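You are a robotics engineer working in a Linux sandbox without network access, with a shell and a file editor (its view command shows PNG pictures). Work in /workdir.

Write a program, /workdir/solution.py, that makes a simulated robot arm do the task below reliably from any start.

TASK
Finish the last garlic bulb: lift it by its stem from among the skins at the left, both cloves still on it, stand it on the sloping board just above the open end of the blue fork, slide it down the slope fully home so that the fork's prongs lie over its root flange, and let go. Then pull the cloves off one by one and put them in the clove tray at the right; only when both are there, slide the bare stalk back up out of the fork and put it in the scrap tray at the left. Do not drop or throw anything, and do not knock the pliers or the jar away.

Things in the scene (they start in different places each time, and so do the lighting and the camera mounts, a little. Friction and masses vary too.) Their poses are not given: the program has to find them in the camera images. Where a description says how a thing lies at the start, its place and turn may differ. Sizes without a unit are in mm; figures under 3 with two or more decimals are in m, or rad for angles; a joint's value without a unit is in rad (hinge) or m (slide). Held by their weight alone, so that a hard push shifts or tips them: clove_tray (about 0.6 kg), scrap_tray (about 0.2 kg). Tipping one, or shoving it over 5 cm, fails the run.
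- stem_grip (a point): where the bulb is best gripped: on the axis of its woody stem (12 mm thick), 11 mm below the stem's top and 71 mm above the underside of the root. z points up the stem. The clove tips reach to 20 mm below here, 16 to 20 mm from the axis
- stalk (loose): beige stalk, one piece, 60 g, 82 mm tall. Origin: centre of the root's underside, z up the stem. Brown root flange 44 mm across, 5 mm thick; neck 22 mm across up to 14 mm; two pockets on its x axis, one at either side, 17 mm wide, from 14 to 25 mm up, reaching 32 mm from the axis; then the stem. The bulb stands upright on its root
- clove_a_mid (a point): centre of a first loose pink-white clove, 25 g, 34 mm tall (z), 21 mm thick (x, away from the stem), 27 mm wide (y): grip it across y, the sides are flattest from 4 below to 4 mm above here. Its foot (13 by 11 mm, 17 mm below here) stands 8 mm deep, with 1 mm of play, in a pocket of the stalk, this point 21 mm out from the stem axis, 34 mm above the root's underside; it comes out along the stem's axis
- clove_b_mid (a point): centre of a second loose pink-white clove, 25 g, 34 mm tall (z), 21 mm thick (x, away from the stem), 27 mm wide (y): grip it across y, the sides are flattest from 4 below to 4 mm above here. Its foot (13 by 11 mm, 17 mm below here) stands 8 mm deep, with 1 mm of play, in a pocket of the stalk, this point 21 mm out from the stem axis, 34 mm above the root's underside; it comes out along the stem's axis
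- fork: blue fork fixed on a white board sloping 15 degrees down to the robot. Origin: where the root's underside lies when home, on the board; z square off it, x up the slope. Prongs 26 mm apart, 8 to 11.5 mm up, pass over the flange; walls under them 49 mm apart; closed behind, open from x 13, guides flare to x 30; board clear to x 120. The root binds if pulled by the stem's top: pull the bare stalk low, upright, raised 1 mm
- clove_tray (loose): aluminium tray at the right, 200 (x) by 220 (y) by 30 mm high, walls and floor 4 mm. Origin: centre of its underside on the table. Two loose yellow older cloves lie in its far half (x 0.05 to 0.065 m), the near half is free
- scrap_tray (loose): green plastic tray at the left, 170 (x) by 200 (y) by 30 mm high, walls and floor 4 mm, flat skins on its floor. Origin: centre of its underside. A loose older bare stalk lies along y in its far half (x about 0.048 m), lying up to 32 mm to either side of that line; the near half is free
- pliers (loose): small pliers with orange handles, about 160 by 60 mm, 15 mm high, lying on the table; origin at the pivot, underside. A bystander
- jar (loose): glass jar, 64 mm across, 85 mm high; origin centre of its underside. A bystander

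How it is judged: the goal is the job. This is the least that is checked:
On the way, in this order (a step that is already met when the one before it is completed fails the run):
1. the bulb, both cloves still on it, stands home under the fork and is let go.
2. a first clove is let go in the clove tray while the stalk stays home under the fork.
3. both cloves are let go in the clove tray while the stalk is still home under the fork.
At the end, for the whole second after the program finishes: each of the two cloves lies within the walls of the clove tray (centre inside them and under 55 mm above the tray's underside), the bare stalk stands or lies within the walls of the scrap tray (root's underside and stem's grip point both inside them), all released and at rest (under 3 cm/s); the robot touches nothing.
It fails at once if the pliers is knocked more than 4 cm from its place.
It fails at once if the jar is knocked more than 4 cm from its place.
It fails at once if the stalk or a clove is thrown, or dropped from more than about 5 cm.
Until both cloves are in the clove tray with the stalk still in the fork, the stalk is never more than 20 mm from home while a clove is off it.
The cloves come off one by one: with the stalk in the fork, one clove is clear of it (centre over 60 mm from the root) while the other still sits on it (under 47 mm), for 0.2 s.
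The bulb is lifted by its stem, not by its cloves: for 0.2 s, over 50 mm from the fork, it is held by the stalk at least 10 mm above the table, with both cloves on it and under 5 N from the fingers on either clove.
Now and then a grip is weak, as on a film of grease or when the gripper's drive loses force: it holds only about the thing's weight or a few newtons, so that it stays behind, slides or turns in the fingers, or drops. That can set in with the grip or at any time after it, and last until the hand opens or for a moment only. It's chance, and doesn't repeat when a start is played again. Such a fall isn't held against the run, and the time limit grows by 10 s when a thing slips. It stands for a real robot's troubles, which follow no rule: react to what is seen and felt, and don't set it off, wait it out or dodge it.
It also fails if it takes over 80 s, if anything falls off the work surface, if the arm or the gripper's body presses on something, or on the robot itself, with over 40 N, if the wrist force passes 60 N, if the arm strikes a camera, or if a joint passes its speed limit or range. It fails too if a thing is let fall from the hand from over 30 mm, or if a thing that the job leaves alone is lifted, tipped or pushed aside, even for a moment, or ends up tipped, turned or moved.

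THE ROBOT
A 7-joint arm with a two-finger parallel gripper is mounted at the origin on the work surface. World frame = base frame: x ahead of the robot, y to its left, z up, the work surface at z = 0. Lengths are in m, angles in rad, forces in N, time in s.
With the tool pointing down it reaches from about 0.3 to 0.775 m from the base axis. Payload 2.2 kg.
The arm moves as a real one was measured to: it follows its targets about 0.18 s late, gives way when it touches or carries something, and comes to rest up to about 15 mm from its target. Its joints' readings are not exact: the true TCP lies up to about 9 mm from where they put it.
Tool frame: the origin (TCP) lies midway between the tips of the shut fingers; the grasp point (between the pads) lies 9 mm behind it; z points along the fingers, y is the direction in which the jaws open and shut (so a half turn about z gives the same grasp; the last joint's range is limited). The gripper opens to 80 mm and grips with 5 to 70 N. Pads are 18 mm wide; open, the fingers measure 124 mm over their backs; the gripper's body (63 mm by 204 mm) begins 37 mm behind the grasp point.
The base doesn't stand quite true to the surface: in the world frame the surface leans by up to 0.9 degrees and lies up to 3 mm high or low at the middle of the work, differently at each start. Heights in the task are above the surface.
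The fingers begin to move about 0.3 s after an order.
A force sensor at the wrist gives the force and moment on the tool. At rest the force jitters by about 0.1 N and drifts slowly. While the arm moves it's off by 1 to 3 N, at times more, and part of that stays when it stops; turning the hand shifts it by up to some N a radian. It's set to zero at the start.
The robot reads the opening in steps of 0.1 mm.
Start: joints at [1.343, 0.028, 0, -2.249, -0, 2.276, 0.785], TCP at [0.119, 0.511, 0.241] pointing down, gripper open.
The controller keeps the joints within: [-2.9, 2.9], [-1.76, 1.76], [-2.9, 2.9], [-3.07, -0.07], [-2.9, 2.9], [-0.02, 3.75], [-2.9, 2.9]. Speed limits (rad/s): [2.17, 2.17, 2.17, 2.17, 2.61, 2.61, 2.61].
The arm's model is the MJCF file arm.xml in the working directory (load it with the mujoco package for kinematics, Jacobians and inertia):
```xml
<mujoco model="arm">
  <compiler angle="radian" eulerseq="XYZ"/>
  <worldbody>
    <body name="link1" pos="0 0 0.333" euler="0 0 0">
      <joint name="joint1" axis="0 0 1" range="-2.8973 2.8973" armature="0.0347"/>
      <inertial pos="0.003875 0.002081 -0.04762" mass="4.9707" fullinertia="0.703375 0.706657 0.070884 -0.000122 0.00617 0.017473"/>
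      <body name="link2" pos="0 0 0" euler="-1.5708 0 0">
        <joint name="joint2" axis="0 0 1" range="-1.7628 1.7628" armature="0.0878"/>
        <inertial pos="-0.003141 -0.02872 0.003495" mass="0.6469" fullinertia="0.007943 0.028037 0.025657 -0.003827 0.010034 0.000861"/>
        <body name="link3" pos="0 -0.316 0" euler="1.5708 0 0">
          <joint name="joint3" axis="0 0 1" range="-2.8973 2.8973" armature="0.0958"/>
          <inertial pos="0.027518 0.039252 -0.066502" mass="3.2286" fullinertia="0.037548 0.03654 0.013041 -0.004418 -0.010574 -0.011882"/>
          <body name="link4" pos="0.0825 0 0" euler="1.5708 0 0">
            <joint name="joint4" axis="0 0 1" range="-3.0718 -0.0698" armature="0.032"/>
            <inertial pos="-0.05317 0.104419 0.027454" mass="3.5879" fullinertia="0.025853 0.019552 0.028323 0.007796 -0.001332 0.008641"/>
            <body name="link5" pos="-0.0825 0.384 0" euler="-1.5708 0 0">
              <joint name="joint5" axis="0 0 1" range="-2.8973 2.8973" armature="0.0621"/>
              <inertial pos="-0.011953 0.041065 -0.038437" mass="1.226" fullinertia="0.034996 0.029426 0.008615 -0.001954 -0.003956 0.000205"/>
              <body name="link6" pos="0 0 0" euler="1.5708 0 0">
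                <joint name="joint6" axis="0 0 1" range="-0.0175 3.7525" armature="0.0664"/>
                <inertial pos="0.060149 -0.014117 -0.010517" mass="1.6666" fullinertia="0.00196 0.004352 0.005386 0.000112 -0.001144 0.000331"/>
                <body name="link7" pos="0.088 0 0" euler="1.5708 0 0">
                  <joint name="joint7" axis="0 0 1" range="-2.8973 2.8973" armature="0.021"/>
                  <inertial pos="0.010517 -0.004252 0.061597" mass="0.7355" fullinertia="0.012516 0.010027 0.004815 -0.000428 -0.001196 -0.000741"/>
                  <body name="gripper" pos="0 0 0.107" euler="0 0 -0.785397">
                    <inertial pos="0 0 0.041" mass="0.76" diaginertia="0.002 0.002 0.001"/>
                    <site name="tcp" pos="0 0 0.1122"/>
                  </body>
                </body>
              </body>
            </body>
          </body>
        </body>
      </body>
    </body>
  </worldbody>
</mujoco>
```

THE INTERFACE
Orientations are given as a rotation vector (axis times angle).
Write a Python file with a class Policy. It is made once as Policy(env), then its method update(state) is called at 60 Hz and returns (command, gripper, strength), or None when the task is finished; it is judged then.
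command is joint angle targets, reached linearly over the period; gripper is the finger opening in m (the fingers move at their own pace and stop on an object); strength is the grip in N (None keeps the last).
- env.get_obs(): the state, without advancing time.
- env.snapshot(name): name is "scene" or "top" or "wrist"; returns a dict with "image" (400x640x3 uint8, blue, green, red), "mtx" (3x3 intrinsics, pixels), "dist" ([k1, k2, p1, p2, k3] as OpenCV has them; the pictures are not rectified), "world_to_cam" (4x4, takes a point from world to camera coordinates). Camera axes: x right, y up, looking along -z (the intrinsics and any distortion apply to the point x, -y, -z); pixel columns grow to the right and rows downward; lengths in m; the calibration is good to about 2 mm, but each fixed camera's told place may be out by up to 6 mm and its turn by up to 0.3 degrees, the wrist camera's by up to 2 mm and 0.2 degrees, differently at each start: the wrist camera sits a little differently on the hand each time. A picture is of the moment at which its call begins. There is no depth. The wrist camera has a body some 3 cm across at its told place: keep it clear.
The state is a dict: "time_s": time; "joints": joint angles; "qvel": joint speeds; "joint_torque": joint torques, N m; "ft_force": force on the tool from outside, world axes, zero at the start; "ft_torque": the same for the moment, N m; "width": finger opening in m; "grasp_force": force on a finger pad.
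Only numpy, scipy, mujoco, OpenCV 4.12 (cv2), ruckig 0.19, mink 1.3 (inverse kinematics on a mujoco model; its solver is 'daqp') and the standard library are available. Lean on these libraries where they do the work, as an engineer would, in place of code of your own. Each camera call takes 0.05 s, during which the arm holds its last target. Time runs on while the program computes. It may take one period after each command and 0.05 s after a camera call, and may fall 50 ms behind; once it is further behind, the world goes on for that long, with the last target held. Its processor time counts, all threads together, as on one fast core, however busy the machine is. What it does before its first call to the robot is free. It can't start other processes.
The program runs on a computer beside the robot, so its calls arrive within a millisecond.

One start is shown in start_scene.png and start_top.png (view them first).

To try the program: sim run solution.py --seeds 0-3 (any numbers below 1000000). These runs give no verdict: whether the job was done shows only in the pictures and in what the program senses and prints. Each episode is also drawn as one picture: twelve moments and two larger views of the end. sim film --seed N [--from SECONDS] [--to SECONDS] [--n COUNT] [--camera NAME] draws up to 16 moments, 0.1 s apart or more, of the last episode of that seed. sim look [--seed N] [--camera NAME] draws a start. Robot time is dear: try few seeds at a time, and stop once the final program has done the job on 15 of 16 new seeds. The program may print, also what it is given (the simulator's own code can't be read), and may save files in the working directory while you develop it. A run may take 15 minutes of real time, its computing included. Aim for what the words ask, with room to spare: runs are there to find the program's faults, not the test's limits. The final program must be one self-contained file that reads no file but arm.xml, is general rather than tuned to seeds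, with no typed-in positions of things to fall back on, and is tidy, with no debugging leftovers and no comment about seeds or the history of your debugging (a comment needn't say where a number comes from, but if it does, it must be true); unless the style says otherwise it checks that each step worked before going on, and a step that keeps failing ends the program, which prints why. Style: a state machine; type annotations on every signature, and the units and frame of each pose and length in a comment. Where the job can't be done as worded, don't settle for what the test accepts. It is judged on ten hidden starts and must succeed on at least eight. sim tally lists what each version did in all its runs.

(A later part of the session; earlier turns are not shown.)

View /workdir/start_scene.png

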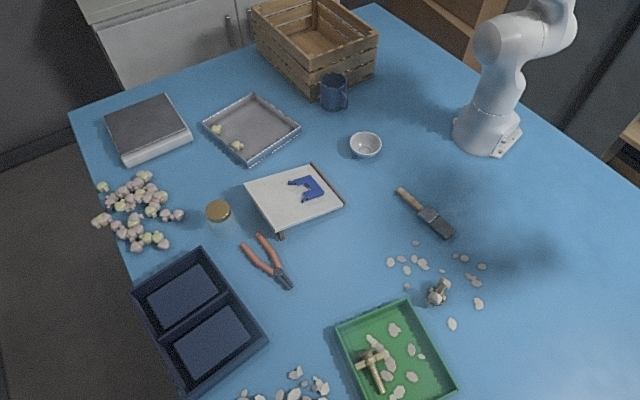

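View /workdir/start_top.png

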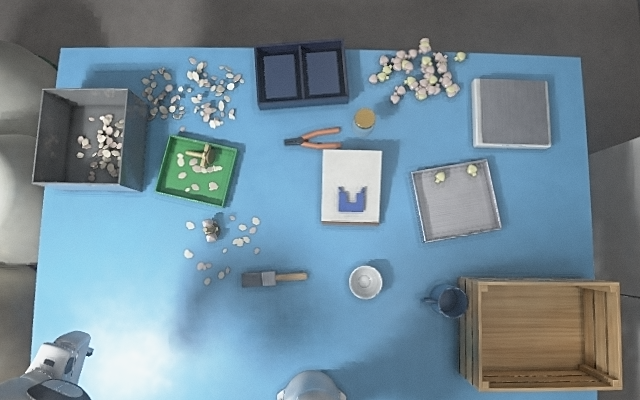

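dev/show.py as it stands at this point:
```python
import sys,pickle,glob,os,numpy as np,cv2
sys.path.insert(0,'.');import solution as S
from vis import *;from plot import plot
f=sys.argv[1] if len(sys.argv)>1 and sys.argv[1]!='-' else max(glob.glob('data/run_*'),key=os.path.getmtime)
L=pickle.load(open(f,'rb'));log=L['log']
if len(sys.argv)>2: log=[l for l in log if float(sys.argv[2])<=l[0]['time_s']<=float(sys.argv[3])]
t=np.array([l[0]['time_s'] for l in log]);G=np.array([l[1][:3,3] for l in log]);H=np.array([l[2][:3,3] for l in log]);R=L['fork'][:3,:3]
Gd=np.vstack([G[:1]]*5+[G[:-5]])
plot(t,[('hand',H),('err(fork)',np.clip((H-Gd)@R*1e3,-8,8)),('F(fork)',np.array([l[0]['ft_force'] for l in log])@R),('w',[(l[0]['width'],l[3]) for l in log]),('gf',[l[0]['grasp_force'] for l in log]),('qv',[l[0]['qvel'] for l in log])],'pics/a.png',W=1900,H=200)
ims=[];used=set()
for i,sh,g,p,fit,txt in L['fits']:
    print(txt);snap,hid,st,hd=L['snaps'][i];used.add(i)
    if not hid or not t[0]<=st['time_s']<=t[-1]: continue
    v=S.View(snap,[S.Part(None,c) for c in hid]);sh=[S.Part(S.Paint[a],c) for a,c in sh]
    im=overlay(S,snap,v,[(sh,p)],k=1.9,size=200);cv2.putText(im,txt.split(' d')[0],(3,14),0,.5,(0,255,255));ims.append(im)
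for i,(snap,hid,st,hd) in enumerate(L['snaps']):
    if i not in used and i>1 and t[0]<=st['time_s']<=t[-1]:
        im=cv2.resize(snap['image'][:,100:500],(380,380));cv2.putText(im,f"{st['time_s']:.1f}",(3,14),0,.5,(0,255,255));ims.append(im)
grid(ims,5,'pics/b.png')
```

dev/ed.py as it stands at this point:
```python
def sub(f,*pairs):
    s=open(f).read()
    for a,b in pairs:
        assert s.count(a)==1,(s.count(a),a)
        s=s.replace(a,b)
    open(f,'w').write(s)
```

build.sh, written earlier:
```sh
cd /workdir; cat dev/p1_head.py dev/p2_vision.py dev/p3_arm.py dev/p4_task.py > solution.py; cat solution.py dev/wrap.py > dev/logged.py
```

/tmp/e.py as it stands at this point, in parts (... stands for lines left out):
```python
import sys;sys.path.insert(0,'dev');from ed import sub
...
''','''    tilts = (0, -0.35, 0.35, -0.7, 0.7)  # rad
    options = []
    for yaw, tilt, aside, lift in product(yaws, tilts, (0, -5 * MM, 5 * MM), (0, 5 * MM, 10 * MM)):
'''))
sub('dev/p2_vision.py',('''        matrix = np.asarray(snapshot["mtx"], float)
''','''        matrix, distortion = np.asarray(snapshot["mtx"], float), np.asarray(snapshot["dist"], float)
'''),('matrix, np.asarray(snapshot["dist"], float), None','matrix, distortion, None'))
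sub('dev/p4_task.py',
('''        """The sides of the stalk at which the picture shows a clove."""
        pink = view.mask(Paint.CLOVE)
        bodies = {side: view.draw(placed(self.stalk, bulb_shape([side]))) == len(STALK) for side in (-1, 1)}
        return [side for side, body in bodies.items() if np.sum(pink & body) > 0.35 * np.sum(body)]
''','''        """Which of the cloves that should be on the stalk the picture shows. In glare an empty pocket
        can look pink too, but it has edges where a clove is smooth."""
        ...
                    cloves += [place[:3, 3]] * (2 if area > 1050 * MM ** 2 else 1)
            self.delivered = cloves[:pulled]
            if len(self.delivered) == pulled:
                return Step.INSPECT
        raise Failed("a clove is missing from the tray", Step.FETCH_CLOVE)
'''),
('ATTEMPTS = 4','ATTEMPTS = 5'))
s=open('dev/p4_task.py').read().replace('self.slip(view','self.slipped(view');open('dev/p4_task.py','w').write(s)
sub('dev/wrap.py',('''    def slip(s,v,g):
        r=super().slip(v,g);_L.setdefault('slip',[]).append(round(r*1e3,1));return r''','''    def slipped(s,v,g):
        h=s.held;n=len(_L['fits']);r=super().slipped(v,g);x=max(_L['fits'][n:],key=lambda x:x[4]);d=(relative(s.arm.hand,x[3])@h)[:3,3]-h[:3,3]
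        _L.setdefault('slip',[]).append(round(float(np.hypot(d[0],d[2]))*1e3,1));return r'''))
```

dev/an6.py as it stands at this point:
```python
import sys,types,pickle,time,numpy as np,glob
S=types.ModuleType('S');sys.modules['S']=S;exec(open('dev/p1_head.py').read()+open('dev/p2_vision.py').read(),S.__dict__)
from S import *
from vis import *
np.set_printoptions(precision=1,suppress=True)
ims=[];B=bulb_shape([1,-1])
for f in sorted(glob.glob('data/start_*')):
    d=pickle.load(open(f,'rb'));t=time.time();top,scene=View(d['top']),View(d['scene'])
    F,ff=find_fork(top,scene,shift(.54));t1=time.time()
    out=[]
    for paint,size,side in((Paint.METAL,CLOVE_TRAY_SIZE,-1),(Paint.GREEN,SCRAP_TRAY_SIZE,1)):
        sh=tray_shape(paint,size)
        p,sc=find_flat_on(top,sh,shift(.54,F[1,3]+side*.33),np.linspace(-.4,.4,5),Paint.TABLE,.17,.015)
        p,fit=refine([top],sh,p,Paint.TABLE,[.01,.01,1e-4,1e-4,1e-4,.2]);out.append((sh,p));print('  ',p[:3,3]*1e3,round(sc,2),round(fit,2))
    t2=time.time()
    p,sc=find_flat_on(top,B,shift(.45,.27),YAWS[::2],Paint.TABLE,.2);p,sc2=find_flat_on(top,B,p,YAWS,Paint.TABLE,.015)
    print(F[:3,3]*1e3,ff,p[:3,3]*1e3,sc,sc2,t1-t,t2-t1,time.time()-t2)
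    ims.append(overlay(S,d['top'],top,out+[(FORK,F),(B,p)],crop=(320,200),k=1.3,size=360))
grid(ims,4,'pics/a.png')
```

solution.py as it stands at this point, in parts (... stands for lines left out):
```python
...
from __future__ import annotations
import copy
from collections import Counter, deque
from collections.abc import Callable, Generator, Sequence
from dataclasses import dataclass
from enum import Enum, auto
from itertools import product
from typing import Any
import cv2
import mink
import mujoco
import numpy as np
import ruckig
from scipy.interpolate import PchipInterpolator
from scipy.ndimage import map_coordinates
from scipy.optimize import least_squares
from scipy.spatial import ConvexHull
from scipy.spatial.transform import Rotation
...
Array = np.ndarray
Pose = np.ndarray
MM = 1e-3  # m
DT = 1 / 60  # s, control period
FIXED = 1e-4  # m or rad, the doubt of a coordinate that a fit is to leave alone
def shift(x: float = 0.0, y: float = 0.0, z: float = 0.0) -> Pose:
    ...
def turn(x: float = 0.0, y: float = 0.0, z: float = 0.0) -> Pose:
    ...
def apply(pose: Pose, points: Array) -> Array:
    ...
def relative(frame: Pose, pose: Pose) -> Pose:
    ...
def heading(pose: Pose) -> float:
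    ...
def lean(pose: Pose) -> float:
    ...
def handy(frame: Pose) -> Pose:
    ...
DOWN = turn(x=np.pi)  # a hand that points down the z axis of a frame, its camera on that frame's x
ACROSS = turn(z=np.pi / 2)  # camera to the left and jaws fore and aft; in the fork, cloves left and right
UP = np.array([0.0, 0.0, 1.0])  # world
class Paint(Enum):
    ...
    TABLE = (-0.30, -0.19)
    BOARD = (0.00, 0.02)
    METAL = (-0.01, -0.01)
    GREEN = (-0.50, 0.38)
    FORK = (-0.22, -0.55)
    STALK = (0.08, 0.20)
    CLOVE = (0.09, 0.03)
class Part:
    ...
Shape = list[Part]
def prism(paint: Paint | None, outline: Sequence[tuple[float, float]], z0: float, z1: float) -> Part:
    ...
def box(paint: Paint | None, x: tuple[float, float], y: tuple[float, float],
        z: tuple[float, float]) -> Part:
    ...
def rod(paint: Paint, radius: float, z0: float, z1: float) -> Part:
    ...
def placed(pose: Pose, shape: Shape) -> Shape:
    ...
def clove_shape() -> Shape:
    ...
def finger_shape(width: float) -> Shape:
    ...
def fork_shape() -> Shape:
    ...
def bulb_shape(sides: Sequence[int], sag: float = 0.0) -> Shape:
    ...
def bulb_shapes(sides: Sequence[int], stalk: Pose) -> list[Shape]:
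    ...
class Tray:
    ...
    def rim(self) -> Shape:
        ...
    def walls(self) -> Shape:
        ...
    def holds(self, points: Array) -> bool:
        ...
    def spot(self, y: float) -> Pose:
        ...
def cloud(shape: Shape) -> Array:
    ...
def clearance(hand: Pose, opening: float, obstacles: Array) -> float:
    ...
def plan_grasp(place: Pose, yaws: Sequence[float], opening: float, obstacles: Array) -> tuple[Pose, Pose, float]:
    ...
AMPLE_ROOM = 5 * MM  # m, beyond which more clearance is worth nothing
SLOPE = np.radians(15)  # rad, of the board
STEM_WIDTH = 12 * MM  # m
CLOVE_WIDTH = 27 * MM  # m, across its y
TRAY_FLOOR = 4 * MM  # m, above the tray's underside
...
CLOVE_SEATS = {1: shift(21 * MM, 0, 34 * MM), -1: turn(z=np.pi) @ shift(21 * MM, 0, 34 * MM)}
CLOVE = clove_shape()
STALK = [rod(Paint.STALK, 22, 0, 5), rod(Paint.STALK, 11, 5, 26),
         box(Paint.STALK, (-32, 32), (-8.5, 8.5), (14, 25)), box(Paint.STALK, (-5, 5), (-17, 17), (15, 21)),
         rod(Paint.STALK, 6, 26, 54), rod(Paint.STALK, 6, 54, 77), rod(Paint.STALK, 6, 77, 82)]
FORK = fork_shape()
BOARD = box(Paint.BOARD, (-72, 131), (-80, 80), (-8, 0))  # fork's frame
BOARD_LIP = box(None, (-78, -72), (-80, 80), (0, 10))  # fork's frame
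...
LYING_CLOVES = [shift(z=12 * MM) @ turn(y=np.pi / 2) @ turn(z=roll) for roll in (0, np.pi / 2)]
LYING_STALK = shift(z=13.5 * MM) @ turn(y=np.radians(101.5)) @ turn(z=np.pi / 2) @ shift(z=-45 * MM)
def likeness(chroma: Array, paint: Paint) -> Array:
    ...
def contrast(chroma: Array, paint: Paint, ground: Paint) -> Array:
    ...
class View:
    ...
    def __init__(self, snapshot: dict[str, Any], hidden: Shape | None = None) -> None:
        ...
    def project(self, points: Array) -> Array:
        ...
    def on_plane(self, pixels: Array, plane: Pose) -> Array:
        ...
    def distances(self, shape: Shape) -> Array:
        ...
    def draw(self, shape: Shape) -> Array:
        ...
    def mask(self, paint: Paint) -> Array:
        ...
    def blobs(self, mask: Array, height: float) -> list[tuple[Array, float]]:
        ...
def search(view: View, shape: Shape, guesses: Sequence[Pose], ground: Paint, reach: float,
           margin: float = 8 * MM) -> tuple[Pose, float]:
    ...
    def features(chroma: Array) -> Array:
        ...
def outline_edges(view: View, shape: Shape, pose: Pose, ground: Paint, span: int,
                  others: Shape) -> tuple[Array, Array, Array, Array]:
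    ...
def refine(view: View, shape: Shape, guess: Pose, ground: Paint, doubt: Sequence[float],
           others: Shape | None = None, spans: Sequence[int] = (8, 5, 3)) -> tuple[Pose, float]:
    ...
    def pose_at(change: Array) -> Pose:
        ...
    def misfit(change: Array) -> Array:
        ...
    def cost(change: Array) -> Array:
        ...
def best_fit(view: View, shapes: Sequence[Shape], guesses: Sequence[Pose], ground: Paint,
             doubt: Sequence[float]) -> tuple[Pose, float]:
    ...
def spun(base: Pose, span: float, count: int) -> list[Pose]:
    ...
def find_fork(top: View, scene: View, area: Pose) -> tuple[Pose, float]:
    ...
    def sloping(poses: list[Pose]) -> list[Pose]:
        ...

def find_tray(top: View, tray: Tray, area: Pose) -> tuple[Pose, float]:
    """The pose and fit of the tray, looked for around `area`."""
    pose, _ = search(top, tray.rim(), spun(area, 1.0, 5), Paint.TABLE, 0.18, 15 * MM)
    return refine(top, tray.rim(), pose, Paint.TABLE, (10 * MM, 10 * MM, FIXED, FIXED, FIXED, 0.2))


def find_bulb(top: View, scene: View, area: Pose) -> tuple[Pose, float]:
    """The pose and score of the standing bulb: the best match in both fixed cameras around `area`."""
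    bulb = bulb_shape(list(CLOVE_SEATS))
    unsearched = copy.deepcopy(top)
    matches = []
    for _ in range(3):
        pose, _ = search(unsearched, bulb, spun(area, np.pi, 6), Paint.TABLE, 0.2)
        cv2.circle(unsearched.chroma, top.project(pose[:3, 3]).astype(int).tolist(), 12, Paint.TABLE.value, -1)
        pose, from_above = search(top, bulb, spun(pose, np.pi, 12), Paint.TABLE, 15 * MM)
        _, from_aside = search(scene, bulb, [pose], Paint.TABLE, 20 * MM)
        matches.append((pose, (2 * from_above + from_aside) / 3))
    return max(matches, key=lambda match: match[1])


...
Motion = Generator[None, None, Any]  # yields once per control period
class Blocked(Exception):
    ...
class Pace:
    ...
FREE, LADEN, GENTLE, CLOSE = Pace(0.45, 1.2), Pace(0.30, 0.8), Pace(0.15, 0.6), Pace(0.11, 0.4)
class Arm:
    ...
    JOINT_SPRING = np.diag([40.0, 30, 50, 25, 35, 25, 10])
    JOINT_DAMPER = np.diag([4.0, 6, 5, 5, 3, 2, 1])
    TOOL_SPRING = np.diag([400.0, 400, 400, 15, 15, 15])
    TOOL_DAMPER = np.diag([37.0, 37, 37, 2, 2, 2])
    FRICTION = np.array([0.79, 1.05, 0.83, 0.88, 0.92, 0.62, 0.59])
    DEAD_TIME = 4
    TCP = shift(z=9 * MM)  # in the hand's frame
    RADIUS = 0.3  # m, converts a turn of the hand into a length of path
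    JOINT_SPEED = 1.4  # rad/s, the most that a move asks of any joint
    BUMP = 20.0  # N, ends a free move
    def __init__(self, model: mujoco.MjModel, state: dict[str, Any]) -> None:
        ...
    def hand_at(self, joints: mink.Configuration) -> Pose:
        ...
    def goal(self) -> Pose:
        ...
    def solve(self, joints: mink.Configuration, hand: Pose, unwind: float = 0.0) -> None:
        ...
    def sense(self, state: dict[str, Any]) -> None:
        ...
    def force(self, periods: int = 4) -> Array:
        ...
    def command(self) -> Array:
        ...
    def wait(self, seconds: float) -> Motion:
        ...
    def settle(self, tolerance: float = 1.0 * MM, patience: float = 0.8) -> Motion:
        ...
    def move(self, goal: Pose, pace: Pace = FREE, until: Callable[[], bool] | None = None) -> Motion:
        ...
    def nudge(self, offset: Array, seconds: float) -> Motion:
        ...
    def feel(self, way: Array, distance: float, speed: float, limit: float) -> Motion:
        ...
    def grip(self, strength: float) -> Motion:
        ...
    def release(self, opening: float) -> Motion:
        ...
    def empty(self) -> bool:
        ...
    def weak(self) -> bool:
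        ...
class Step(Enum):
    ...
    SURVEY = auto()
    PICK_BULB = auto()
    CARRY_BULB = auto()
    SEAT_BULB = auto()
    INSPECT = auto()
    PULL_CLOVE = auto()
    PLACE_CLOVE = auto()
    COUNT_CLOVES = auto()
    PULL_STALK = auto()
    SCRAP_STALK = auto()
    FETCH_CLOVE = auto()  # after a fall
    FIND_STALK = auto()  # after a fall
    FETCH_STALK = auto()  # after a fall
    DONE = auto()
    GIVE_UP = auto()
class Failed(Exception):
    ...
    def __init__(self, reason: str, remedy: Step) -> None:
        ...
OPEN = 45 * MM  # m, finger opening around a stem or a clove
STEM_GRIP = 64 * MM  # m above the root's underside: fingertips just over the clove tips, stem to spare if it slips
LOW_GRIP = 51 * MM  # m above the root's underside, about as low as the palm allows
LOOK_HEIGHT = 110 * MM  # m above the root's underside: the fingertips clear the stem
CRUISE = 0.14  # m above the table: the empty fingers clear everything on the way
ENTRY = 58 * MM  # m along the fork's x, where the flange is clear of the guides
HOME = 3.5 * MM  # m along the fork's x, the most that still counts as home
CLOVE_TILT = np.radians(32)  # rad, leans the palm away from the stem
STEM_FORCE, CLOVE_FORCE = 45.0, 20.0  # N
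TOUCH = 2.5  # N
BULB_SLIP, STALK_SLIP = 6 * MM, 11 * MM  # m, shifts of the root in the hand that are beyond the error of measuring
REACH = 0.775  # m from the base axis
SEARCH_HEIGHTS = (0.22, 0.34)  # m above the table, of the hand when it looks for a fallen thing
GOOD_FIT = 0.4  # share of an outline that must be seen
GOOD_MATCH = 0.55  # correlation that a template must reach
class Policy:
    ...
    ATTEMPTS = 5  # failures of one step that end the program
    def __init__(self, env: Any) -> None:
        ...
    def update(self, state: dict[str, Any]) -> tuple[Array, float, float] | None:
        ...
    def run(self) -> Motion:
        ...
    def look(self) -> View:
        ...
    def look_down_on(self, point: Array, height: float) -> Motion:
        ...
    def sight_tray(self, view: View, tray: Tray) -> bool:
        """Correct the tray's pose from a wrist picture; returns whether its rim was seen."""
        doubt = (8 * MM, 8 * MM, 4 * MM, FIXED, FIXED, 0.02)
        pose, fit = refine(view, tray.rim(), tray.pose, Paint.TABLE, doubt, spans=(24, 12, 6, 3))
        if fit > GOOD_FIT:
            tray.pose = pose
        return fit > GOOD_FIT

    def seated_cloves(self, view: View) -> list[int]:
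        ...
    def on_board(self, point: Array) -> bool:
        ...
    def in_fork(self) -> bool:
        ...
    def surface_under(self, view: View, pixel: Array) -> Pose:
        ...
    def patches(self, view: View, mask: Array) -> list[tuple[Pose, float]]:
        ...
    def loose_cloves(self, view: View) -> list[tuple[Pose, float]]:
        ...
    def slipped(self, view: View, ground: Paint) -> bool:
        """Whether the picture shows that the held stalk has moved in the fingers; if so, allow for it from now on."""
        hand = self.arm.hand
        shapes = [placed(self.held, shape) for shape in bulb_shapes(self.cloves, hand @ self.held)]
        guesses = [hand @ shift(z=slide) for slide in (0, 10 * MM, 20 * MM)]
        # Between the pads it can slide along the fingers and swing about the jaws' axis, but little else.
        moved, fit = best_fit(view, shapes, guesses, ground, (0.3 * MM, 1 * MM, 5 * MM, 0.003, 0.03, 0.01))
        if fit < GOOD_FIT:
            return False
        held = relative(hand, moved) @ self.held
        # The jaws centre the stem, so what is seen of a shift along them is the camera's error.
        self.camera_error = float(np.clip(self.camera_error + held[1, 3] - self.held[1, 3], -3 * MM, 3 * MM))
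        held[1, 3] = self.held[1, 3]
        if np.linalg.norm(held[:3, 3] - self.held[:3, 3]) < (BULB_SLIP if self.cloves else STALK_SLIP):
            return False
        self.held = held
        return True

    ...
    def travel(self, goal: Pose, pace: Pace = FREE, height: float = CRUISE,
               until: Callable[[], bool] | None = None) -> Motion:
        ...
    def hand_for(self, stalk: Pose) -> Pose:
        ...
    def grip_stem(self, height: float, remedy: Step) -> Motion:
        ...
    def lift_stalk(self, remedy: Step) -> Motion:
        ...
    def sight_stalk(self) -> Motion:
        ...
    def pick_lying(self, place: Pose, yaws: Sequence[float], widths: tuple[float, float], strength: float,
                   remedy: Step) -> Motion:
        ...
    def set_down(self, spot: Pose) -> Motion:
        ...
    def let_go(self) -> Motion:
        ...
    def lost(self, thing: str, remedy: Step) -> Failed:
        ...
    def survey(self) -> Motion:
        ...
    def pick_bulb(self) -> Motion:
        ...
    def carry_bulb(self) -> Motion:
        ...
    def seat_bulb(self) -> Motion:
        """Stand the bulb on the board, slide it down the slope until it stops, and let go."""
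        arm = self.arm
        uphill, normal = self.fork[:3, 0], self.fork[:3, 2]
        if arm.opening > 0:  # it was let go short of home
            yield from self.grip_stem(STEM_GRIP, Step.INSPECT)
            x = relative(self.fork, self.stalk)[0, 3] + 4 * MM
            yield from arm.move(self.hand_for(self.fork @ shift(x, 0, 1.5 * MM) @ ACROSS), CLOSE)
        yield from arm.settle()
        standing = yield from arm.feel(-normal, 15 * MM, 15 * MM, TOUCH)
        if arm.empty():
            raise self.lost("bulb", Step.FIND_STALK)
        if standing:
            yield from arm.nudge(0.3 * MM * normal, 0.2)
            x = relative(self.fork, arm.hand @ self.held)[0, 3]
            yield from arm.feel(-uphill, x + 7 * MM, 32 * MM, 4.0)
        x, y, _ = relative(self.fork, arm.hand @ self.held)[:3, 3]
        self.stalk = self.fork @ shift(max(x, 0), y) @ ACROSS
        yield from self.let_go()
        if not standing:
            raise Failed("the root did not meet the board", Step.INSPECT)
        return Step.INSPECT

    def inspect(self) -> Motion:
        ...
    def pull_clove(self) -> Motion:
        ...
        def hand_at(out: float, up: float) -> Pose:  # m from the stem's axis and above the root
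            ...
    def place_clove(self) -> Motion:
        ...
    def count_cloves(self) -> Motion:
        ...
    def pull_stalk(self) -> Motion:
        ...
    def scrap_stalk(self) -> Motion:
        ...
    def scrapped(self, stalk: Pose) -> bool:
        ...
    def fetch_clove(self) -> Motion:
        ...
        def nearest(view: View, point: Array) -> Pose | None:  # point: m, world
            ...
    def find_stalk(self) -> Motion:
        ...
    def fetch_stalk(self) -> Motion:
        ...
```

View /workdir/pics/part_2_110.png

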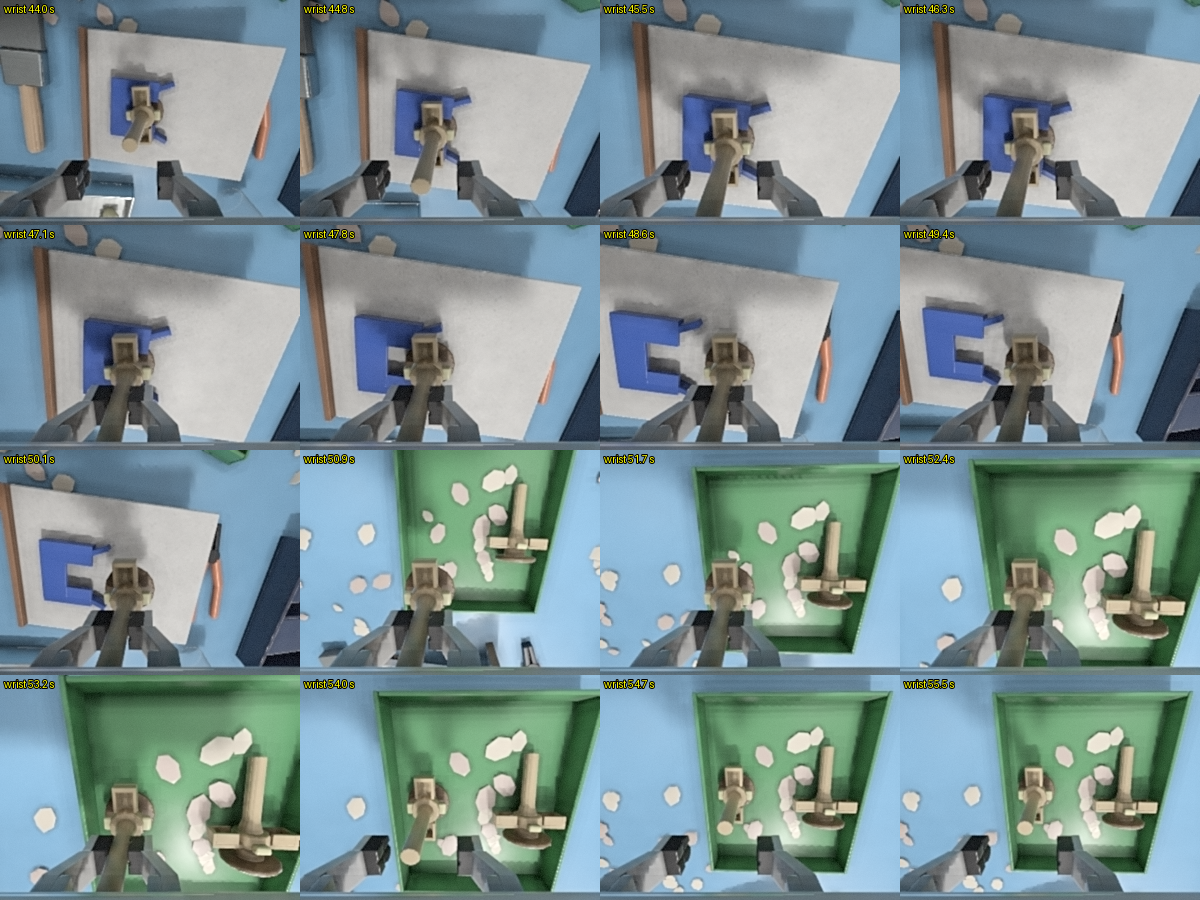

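```bash
cd /workdir && sim run dev/logged.py --seeds 110 && python dev/show.py - | grep -E "GREEN|METAL" ; python - <<'E'
import sys,pickle,glob,os,numpy as np,cv2
sys.path.insert(0,'.');from solution import *
L=pickle.load(open(max(glob.glob('data/run_*'),key=os.path.getmtime),'rb'));ims=[]
for i,sh,g,p,fit,txt in L['fits']:
    if sh[0][0]!='GREEN':continue
    s=L['snaps'][i];v=View(s[0]);im=cv2.undistort(s[0]['image'],np.array(s[0]['mtx']),np.array(s[0]['dist']));im=cv2.resize(im,None,fx=1.5,fy=1.5)
    for q,c in((g,(0,255,255)),(p,(0,0,255))): cv2.polylines(im,[cv2.convexHull((1.5*v.project(apply(q,sh[0][1]))).astype(np.int32))],True,c,1)
    ims.append(im);print(p[:3,3])
cv2.imwrite('pics/d.png',np.hstack(ims))
F=np.array([l[0]['ft_force'] for l in L['log']]);n=np.linalg.norm(F,axis=1);k=n.argmax();print(L['log'][k][0]['time_s'],F[k])
E
```

View /workdir/pics/d.png

```text
seed 110: ran (55.85 s, 1.07 s of it while the program computed)
  peaks (forces smoothed over 0.04 s; joint_speed as a share of its limit): {'wrist_N': 7.32, 'joint_speed': 0.56}
  printed:
    Done: both cloves are in the clove tray and the stalk is in the scrap tray.
    slip [1.9, 2.3, 6.8, 3.4, 1.7] new [[664], [684, 668]] insp [-1.2 -2. ][0.78, 0.88] [-1.2 -1.1][0.02, 0.89] [-0.5 -0.9][0.02, 0.03]
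    lowfits [('51.3 GREEN', 0.42)]
    data/run_9519188.pkl 0:SURVEY 0:PICK_BULB 6:CARRY_BULB 13:SEAT_BULB 17:INSPECT 18:PULL_CLOVE 23:PLACE_CLOVE 28:COUNT_CLOVES 29:INSPECT 31:PULL_CLOVE 36:PLACE_CLOVE 41:COUNT_CLOVES 42:INSPECT 43:PULL_STALK 50:SCRAP_STALK
seed 110 drawn, picture: /workdir/pics/film_44_110.png
1 run
0.0 METAL f1.00 d[ 1.7 -2.2 -0. ] r[ 0.   0.  -2.6]
0.0 GREEN f0.99 d[-2.4  1.6 -0. ] r[-0.  -0.   4.9]
24.8 METAL f0.95 d[19.6 -3.6  0.2] r[-0.  -0.   0.9]
29.0 METAL f1.00 d[-2.2 -3.  -1. ] r[-0. -0.  0.]
37.9 METAL f0.94 d[ 0.3 -0.   0.3] r[ 0.  -0.   0.2]
41.8 METAL f1.00 d[-0.3  0.1 -0.4] r[-0.  -0.  -0.2]
51.3 GREEN f0.42 d[0.3 3.9 5.1] r[-0. -0.  1.]
[ 5.75936461e-01  3.46769310e-01 -1.82027167e-06]
[0.57664269 0.35058943 0.00514223]
52.8 [-5.92870642 -3.0680722  15.99182928]
```

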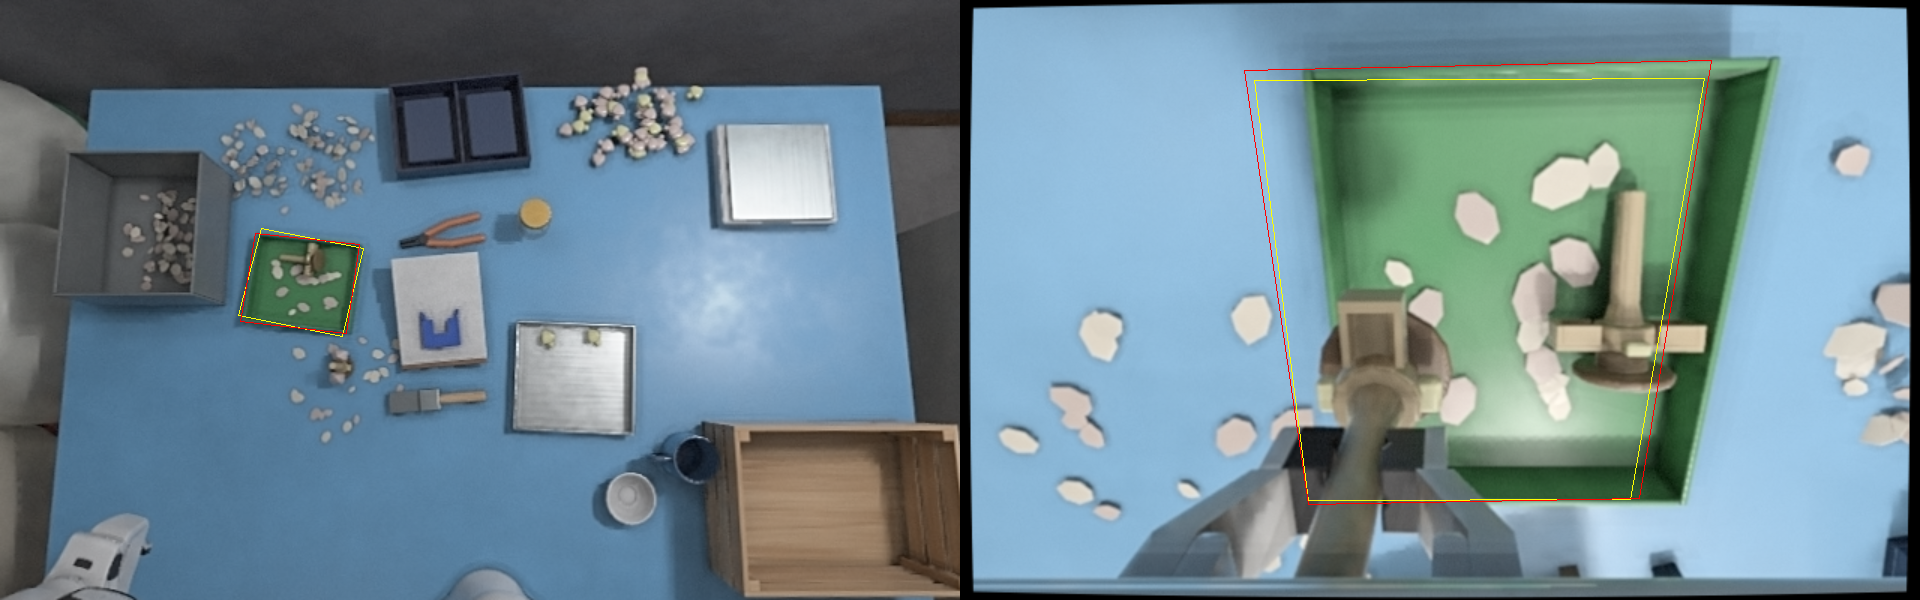

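```bash
cd /workdir && python dev/show.py - 5 18 | sed -n 4,28p; python - <<'E'
import pickle,numpy as np
np.set_printoptions(precision=1,suppress=True)
L=pickle.load(open('data/run_9519188.pkl','rb'))
for l in L['log']:
    s=l[0]
    if 52.6<s['time_s']<53.2 or (13.0<s['time_s']<15 and round(s['time_s']*60)%8==0): print(f"{s['time_s']:.2f} {s['grasp_force']:.1f}",np.array(s['ft_force']),l[2][:3,3]*1e3)
E
```

View /workdir/pics/b.png

```text
2.1 CLOVE f0.94 d[ 1.8 -0.4  6.4] r[ 0. -0. -1.]
3.1 CLOVE f0.90 d[ 0.5 -0.1  1. ] r[ 0.1 -0.   0.3]
6.3 CLOVE f0.92 d[-0.2 -0.5  1.1] r[ 0.3 -1.1  0. ]
6.3 CLOVE f0.92 d[-0.3 -0.7 -8.5] r[ 0.3 -1.   0.1]
6.3 CLOVE f0.81 d[ -0.2  -1.1 -14.6] r[ 0.1 -2.7  0.2]
11.0 CLOVE f0.74 d[-0.3 -0.1  1.6] r[ 0.1 -1.  -0. ]
11.0 CLOVE f0.69 d[-0.4 -0.2 -4.6] r[ 0.1 -2.6 -0.2]
11.0 CLOVE f0.69 d[ -0.2  -0.7 -10.2] r[ 0.1 -4.3  0. ]
11.0 CLOVE f0.74 d[-0.4  0.1  1.6] r[ 0.1 -1.2  0.3]
11.0 CLOVE f0.71 d[-0.3 -0.3 -3.4] r[ 0.1 -3.1  0. ]
11.0 CLOVE f0.71 d[ -0.2  -0.7 -10.8] r[ 0.1 -4.  -0.1]
11.0 FORK f1.00 d[ 5.9  7.3 14.2] r[-0.  -0.  -0.3]
11.8 FORK f0.93 d[-1.2 -1.3 -1. ] r[-0.1 -0.   0.3]
11.8 CLOVE f0.79 d[-0.3 -0.1  1.6] r[ 0.2 -0.6 -0.2]
11.8 CLOVE f0.74 d[-0.3 -0.4 -5.4] r[ 0.2 -2.  -0.1]
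11.8 CLOVE f0.70 d[ -0.3  -0.3 -11.1] r[ 0.1 -4.  -0.1]
11.8 CLOVE f0.76 d[-0.3  0.2  1.5] r[ 0.1 -1.6  0.5]
11.8 CLOVE f0.80 d[-0.3 -0.2 -4. ] r[ 0.1 -2.9  0. ]
11.8 CLOVE f0.76 d[ -0.3  -0.5 -11.6] r[ 0.1 -4.  -0.3]
18.2 CLOVE f0.84 d[1.5 1.  0. ] r[-0.   0.   0.5]
18.2 CLOVE f0.87 d[1.5 0.6 0. ] r[-0. -0.  1.]
18.2 FORK f0.94 d[0.5 0.6 0. ] r[-0.  -0.  -0.6]
24.8 METAL f0.95 d[19.6 -3.6  0.2] r[-0.  -0.   0.9]
29.0 METAL f1.00 d[-2.2 -3.  -1. ] r[-0. -0.  0.]
30.6 CLOVE f0.84 d[ 0.4 -0.   0. ] r[-0.  -0.  -4.9]
13.07 45.0 [ 0.5  0.1 -1.2] [548.   87.7 126.6]
13.19 45.0 [ 0.1  0.4 -0.8] [548.1  87.2 126.4]
13.21 45.0 [ 0.2  0.5 -0.9] [548.1  87.2 126.4]
13.32 45.0 [ 0.   0.1 -1.4] [547.6  86.9 125.1]
13.47 45.0 [ 0.3  0.2 -1. ] [547.   86.9 122.9]
13.59 45.0 [-1.2  0.7  1.7] [547.4  87.2 122.6]
13.61 45.0 [-1.   0.6  0.8] [547.5  87.2 122.7]
13.72 45.0 [ 0.3 -0.1 -0.3] [548.   87.2 124.1]
13.88 45.0 [-0.2  0.5 -1. ] [547.6  87.1 122.8]
13.99 45.0 [ 0.4  0.3 -1.3] [547.7  87.1 122.9]
14.01 45.0 [ 0.6  0.5 -1.4] [547.7  87.1 122.9]
14.12 45.0 [0.5 0.1 0.2] [546.7  86.8 122.4]
14.28 45.0 [ 0.4  0.  -0.5] [542.5  85.9 121.2]
14.39 45.0 [-1.   0.3 -0.3] [537.9  85.1 119.9]
14.41 45.0 [-0.7 -0.2 -0.5] [537.3  85.1 119.7]
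14.53 45.0 [ 0.4 -0.3 -0.4] [532.9  84.8 118.4]
14.68 45.0 [ 0.5  0.3 -0.9] [527.8  84.8 117. ]
14.79 45.0 [ 0.2  0.7 -1.4] [524.1  84.6 115.9]
14.81 45.0 [ 0.2  0.5 -1.2] [523.6  84.5 115.8]
14.93 45.0 [ 0.6  0.3 -1.5] [520.2  84.  114.7]
52.62 44.9 [-0.3  0.4 -0.9] [540.5 353.4  64.5]
52.63 44.9 [ 0.2  0.7 -1. ] [540.4 353.3  64. ]
52.65 44.9 [ 0.3  0.3 -0.3] [540.4 353.3  63.4]
52.67 44.9 [ 0.  -0.1 -0.3] [540.4 353.3  62.9]
52.68 44.9 [ 0.1  0.4 -0.2] [540.4 353.3  62.4]
52.70 44.9 [ 0.3  0.7 -0.3] [540.4 353.4  61.9]
52.72 44.9 [-0.1  0.3 -1.1] [540.4 353.4  61.4]
52.73 44.9 [ 0.1  0.3 -0.6] [540.5 353.4  60.9]
52.75 44.9 [ 0.3  0.  -0.7] [540.5 353.4  60.5]
52.77 44.9 [ 0.   0.3 -0.5] [540.5 353.4  60. ]
52.78 44.9 [-0.1  0.3 -0.5] [540.6 353.5  59.6]
52.80 44.9 [-5.9 -3.1 16. ] [540.6 353.5  59.2]
52.82 44.9 [ 0.  -0.1  2.1] [540.7 353.6  59.2]
52.83 44.9 [0.1 0.3 0.1] [540.8 353.7  59.3]
52.85 44.9 [0.2 0.5 0.2] [540.9 353.7  59.3]
52.87 44.9 [-0.6 -0.5  3.2] [541.  353.8  59.2]
52.88 44.9 [ 0.2 -0.2 -1.7] [541.3 354.   59.6]
52.90 44.9 [-0.6 -0.5 -1.7] [541.3 354.   59.7]
52.92 44.9 [ 0.7  0.9 -0.4] [541.5 354.1  60.1]
52.93 44.9 [ 0.7  0.8 -0.5] [541.7 354.2  60.6]
52.95 44.9 [ 0.2  0.4 -0.3] [541.8 354.3  60.9]
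52.97 44.9 [ 0.4  0.8 -0.3] [541.9 354.4  61.1]
52.98 44.9 [ 0.3  0.7 -0. ] [542.  354.4  61.3]
53.00 44.9 [ 0.1  0.7 -0.2] [542.  354.4  61.3]
53.02 44.9 [-0.5  0.6 -0.5] [541.9 354.4  61.2]
53.03 44.9 [0.3 1.3 0.1] [541.9 354.3  61. ]
53.05 44.9 [-0.7  0.7 -0.5] [541.8 354.3  60.8]
53.07 44.9 [-0.2  0.9 -0.2] [541.7 354.2  60.5]
53.08 44.9 [-0.6  0.6 -0.3] [541.6 354.2  60.2]
53.10 44.9 [-0.2  0.7 -0.5] [541.5 354.1  59.9]
53.12 44.9 [ 0.3  0.4 -0.3] [541.4 354.   59.5]
53.13 44.9 [-2.8 -2.   9.8] [541.2 353.9  59.2]
53.15 44.9 [-1.1 -0.4  1.7] [541.2 353.9  59.2]
53.17 44.9 [0.3 0.4 0.2] [541.3 354.   59.2]
53.18 44.9 [-0.3  0.2  0.7] [541.3 354.   59.3]
```

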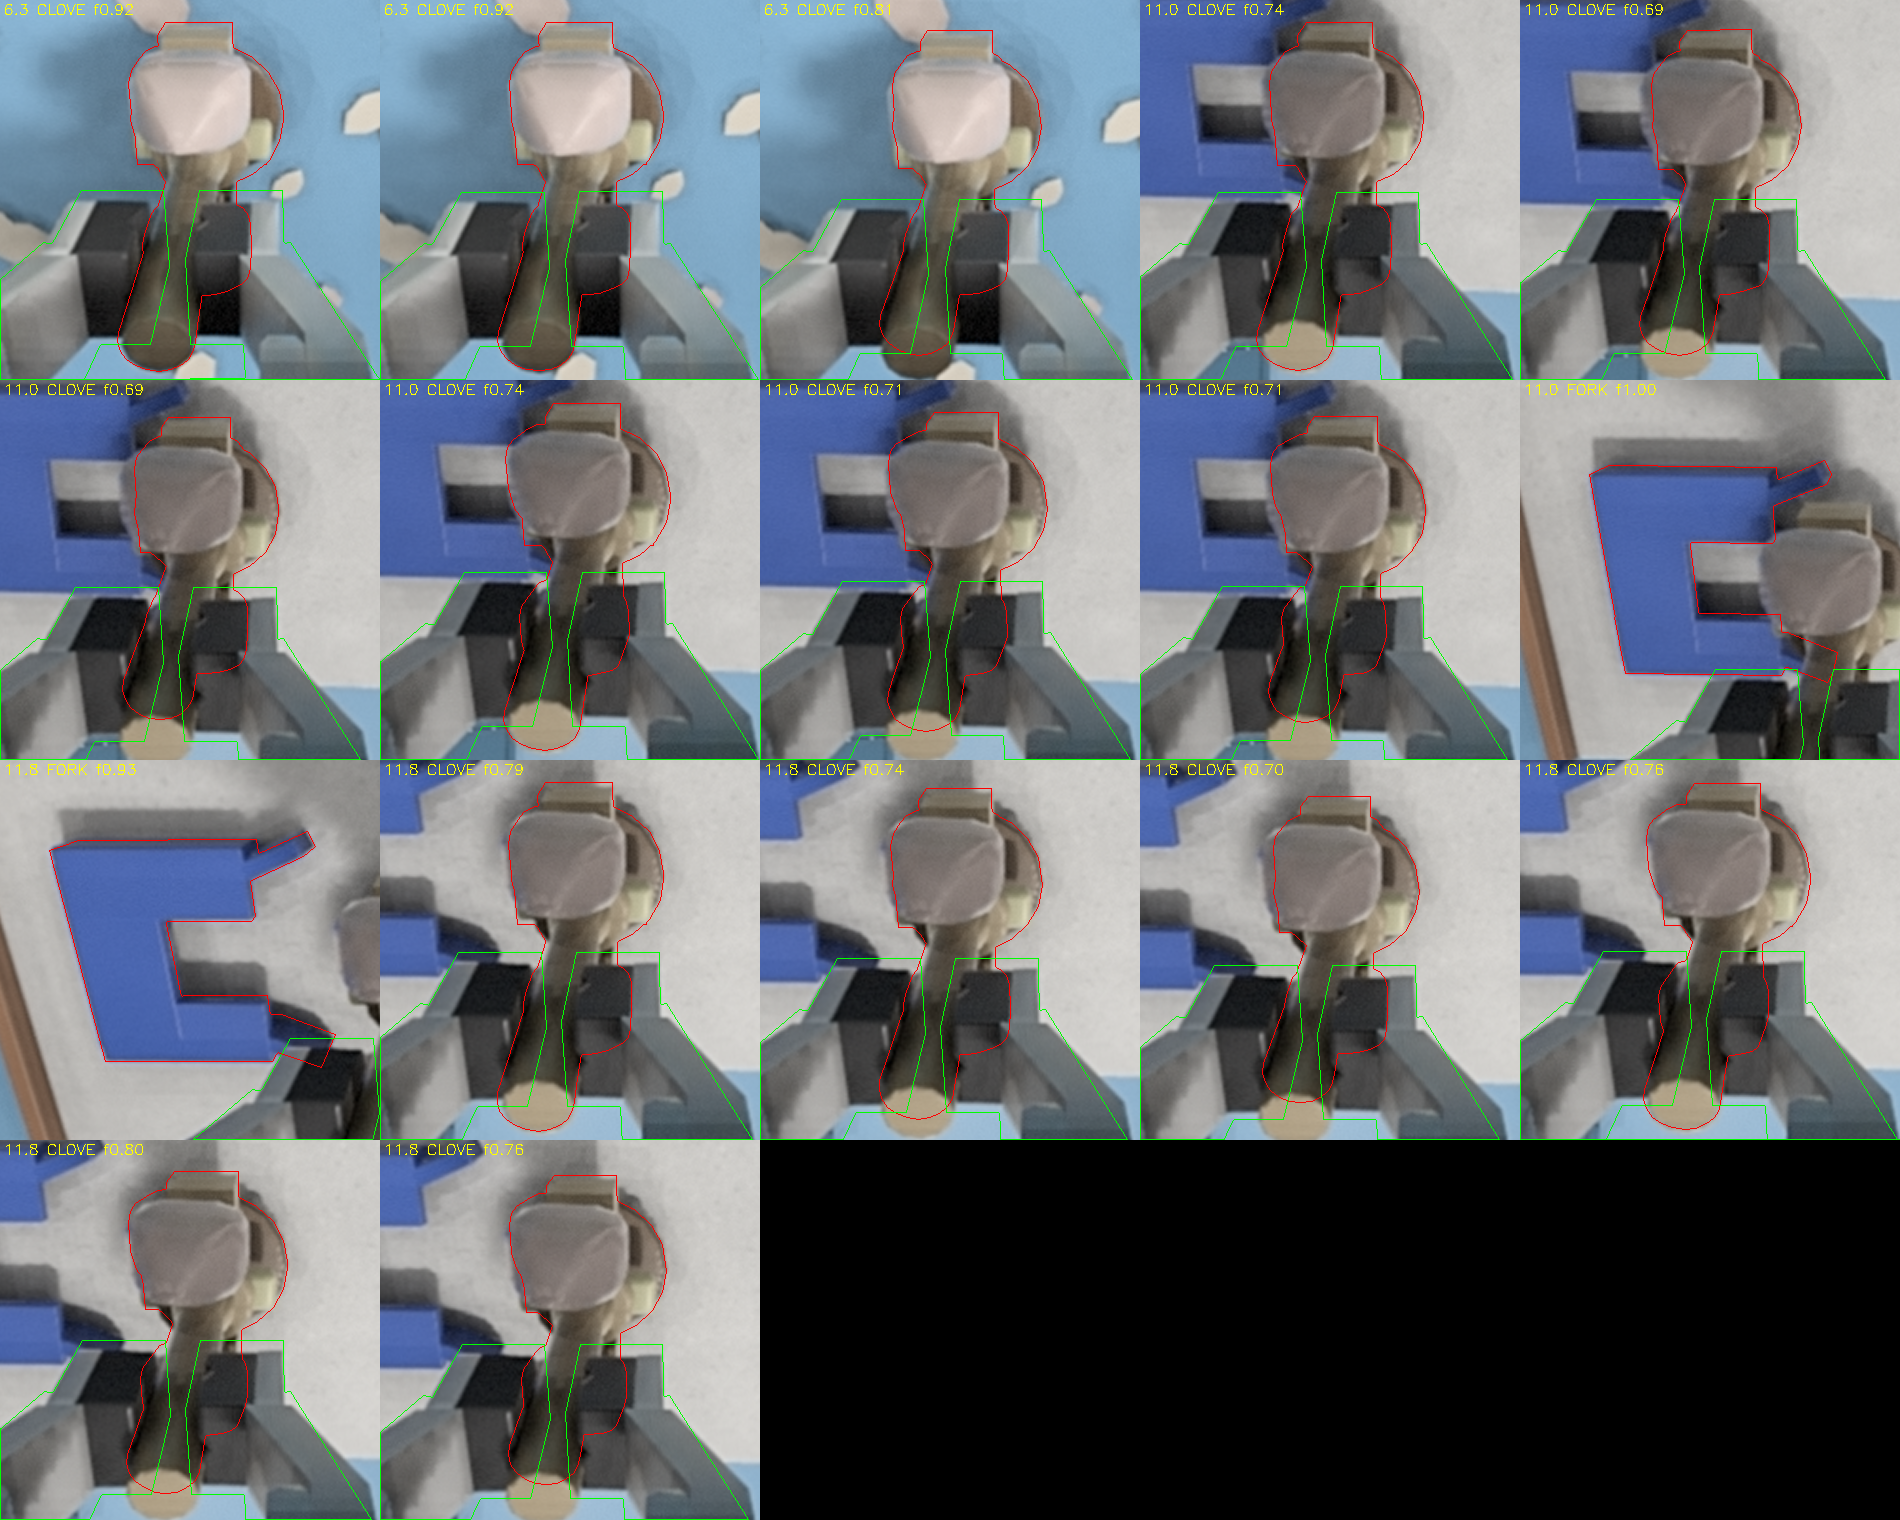

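```bash
cd /workdir && python - <<'E'
import sys;sys.path.insert(0,'dev');from ed import sub
sub('dev/p4_task.py',
('''        doubt = (8 * MM, 8 * MM, 4 * MM, FIXED, FIXED, 0.02)
        pose, fit = refine(view, tray.rim(), tray.pose, Paint.TABLE, doubt, spans=(24, 12, 6, 3))
''','''        pose, fit = fit_tray(view, tray)
'''),
('''        guesses = [hand @ shift(z=slide) for slide in (0, 10 * MM, 20 * MM)]
''',''),
('''        moved, fit = best_fit(view, shapes, guesses, ground, (0.3 * MM, 1 * MM, 5 * MM, 0.003, 0.03, 0.01))
''','''        doubt = (0.3 * MM, 1 * MM, 5 * MM, 0.003, 0.03, 0.01)
        moved, fit = best_fit(view, shapes, [hand], ground, doubt)
        lower, lower_fit = best_fit(view, shapes, [hand @ shift(z=z) for z in (10 * MM, 20 * MM)], ground, doubt)
        if lower_fit > fit + 0.07:  # a near tie is no sign of a slip
            moved, fit = lower, lower_fit
'''),
('arm.feel(-normal, 15 * MM, 15 * MM, TOUCH)','arm.feel(-normal, 22 * MM, 15 * MM, TOUCH)'))
sub('dev/p2_vision.py',('''def find_bulb(''','''def fit_tray(view: View, tray: Tray) -> tuple[Pose, float]:
    """The pose and fit of the tray in a close picture; the fixed cameras may have put it 25 mm out."""
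    doubt = (8 * MM, 8 * MM, 4 * MM, FIXED, FIXED, 0.02)
    fits = []
    for x, y in ((0, 0), (20, 0), (-20, 0), (0, 20), (0, -20)):  # mm, tray's frame
        guess = tray.pose @ shift(x * MM, y * MM)
        fits.append(refine(view, tray.rim(), guess, Paint.TABLE, doubt, spans=(24, 12, 6, 3)))
        if fits[-1][1] > 0.85:
            break
    return max(fits, key=lambda result: result[1])


def find_bulb('''))
E
sh dev/build.sh; awk 'length>120' solution.py; cat > dev/traytest.py <<'E'
import sys,pickle,glob,os,time,numpy as np
sys.path.insert(0,'.');from solution import *
np.set_printoptions(precision=0,suppress=True)
for f in sorted(glob.glob('data/run_*'),key=os.path.getmtime)[-9:]:
    L=pickle.load(open(f,'rb'));seen=set()
    for i,sh,g,p,fit,txt in L['fits']:
        k=sh[0][0]
        if k not in('GREEN','METAL') or i<2 or k in seen: continue
        seen.add(k);s=L['snaps'][i];v=View(s[0],[Part(None,c) for c in s[1]]);T=Tray(Paint[k],*((85,100) if k=='GREEN' else (100,110)),g)
        ref,f0=fit_tray(v,T);errs=[];fs=[];t=time.process_time()
        for a in np.arange(8)*np.pi/4:
            T.pose=shift(.026*np.cos(a),.026*np.sin(a),g[2,3]-ref[2,3])@ref;q,ff=fit_tray(v,T);errs.append(np.linalg.norm((q-ref)[:2,3])*1e3);fs.append(ff)
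        print(f[9:16],k,f"old {fit:.2f} new {f0:.2f}",(ref-g)[:3,3]*1e3,'err',np.array(errs),f"minfit {min(fs):.2f} t {(time.process_time()-t)/8:.3f}")
E
python dev/traytest.py
```

```text
3494256 METAL old 0.95 new 0.95 [4. 1. 8.] err [0. 0. 0. 0. 0. 0. 0. 0.] minfit 0.95 t 0.042
3557754 METAL old 0.97 new 0.97 [ 3. -7.  7.] err [0. 0. 0. 0. 0. 0. 0. 0.] minfit 0.96 t 0.035
3557754 GREEN old 0.98 new 0.98 [1. 1. 1.] err [0. 0. 0. 0. 0. 0. 0. 0.] minfit 0.98 t 0.043
3567023 METAL old 0.91 new 0.91 [ 7.  2. 11.] err [0. 0. 0. 0. 0. 0. 0. 0.] minfit 0.91 t 0.030
3567023 GREEN old 0.97 new 0.97 [8. 3. 5.] err [0. 0. 0. 0. 0. 0. 0. 0.] minfit 0.97 t 0.052
3728110 METAL old 0.99 new 0.99 [ 9. -1.  2.] err [0. 0. 0. 0. 0. 0. 0. 0.] minfit 0.99 t 0.021
5649406 METAL old 0.96 new 0.96 [ 3. -7.  7.] err [0. 0. 0. 0. 0. 0. 0. 0.] minfit 0.96 t 0.034
5649406 GREEN old 0.98 new 0.98 [1. 1. 1.] err [0. 0. 0. 0. 0. 0. 0. 0.] minfit 0.90 t 0.039
5650111 METAL old 0.95 new 0.95 [4. 1. 8.] err [0. 0. 0. 0. 0. 0. 0. 0.] minfit 0.95 t 0.039
5650111 GREEN old 0.98 new 0.98 [7. 6. 3.] err [0. 0. 0. 0. 0. 0. 0. 0.] minfit 0.98 t 0.039
5654318 METAL old 0.91 new 0.91 [ 7.  2. 11.] err [0. 0. 0. 0. 0. 0. 0. 0.] minfit 0.90 t 0.029
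5654318 GREEN old 0.98 new 0.98 [8. 3. 5.] err [0. 0. 0. 0. 0. 0. 0. 0.] minfit 0.98 t 0.049
5833697 METAL old 0.98 new 0.98 [ 9. -1.  2.] err [0. 0. 0. 0. 0. 0. 0. 0.] minfit 0.98 t 0.021
5833697 GREEN old 0.93 new 0.93 [ 9.  6. -1.] err [0. 0. 0. 0. 0. 0. 0. 0.] minfit 0.92 t 0.030
9519188 METAL old 0.95 new 0.95 [19. -4.  0.] err [0. 0. 0. 0. 0. 0. 1. 0.] minfit 0.95 t 0.026
9519188 GREEN old 0.42 new 0.92 [21.  2.  6.] err [1. 1. 0. 0. 0. 0. 0. 0.] minfit 0.81 t 0.066
```

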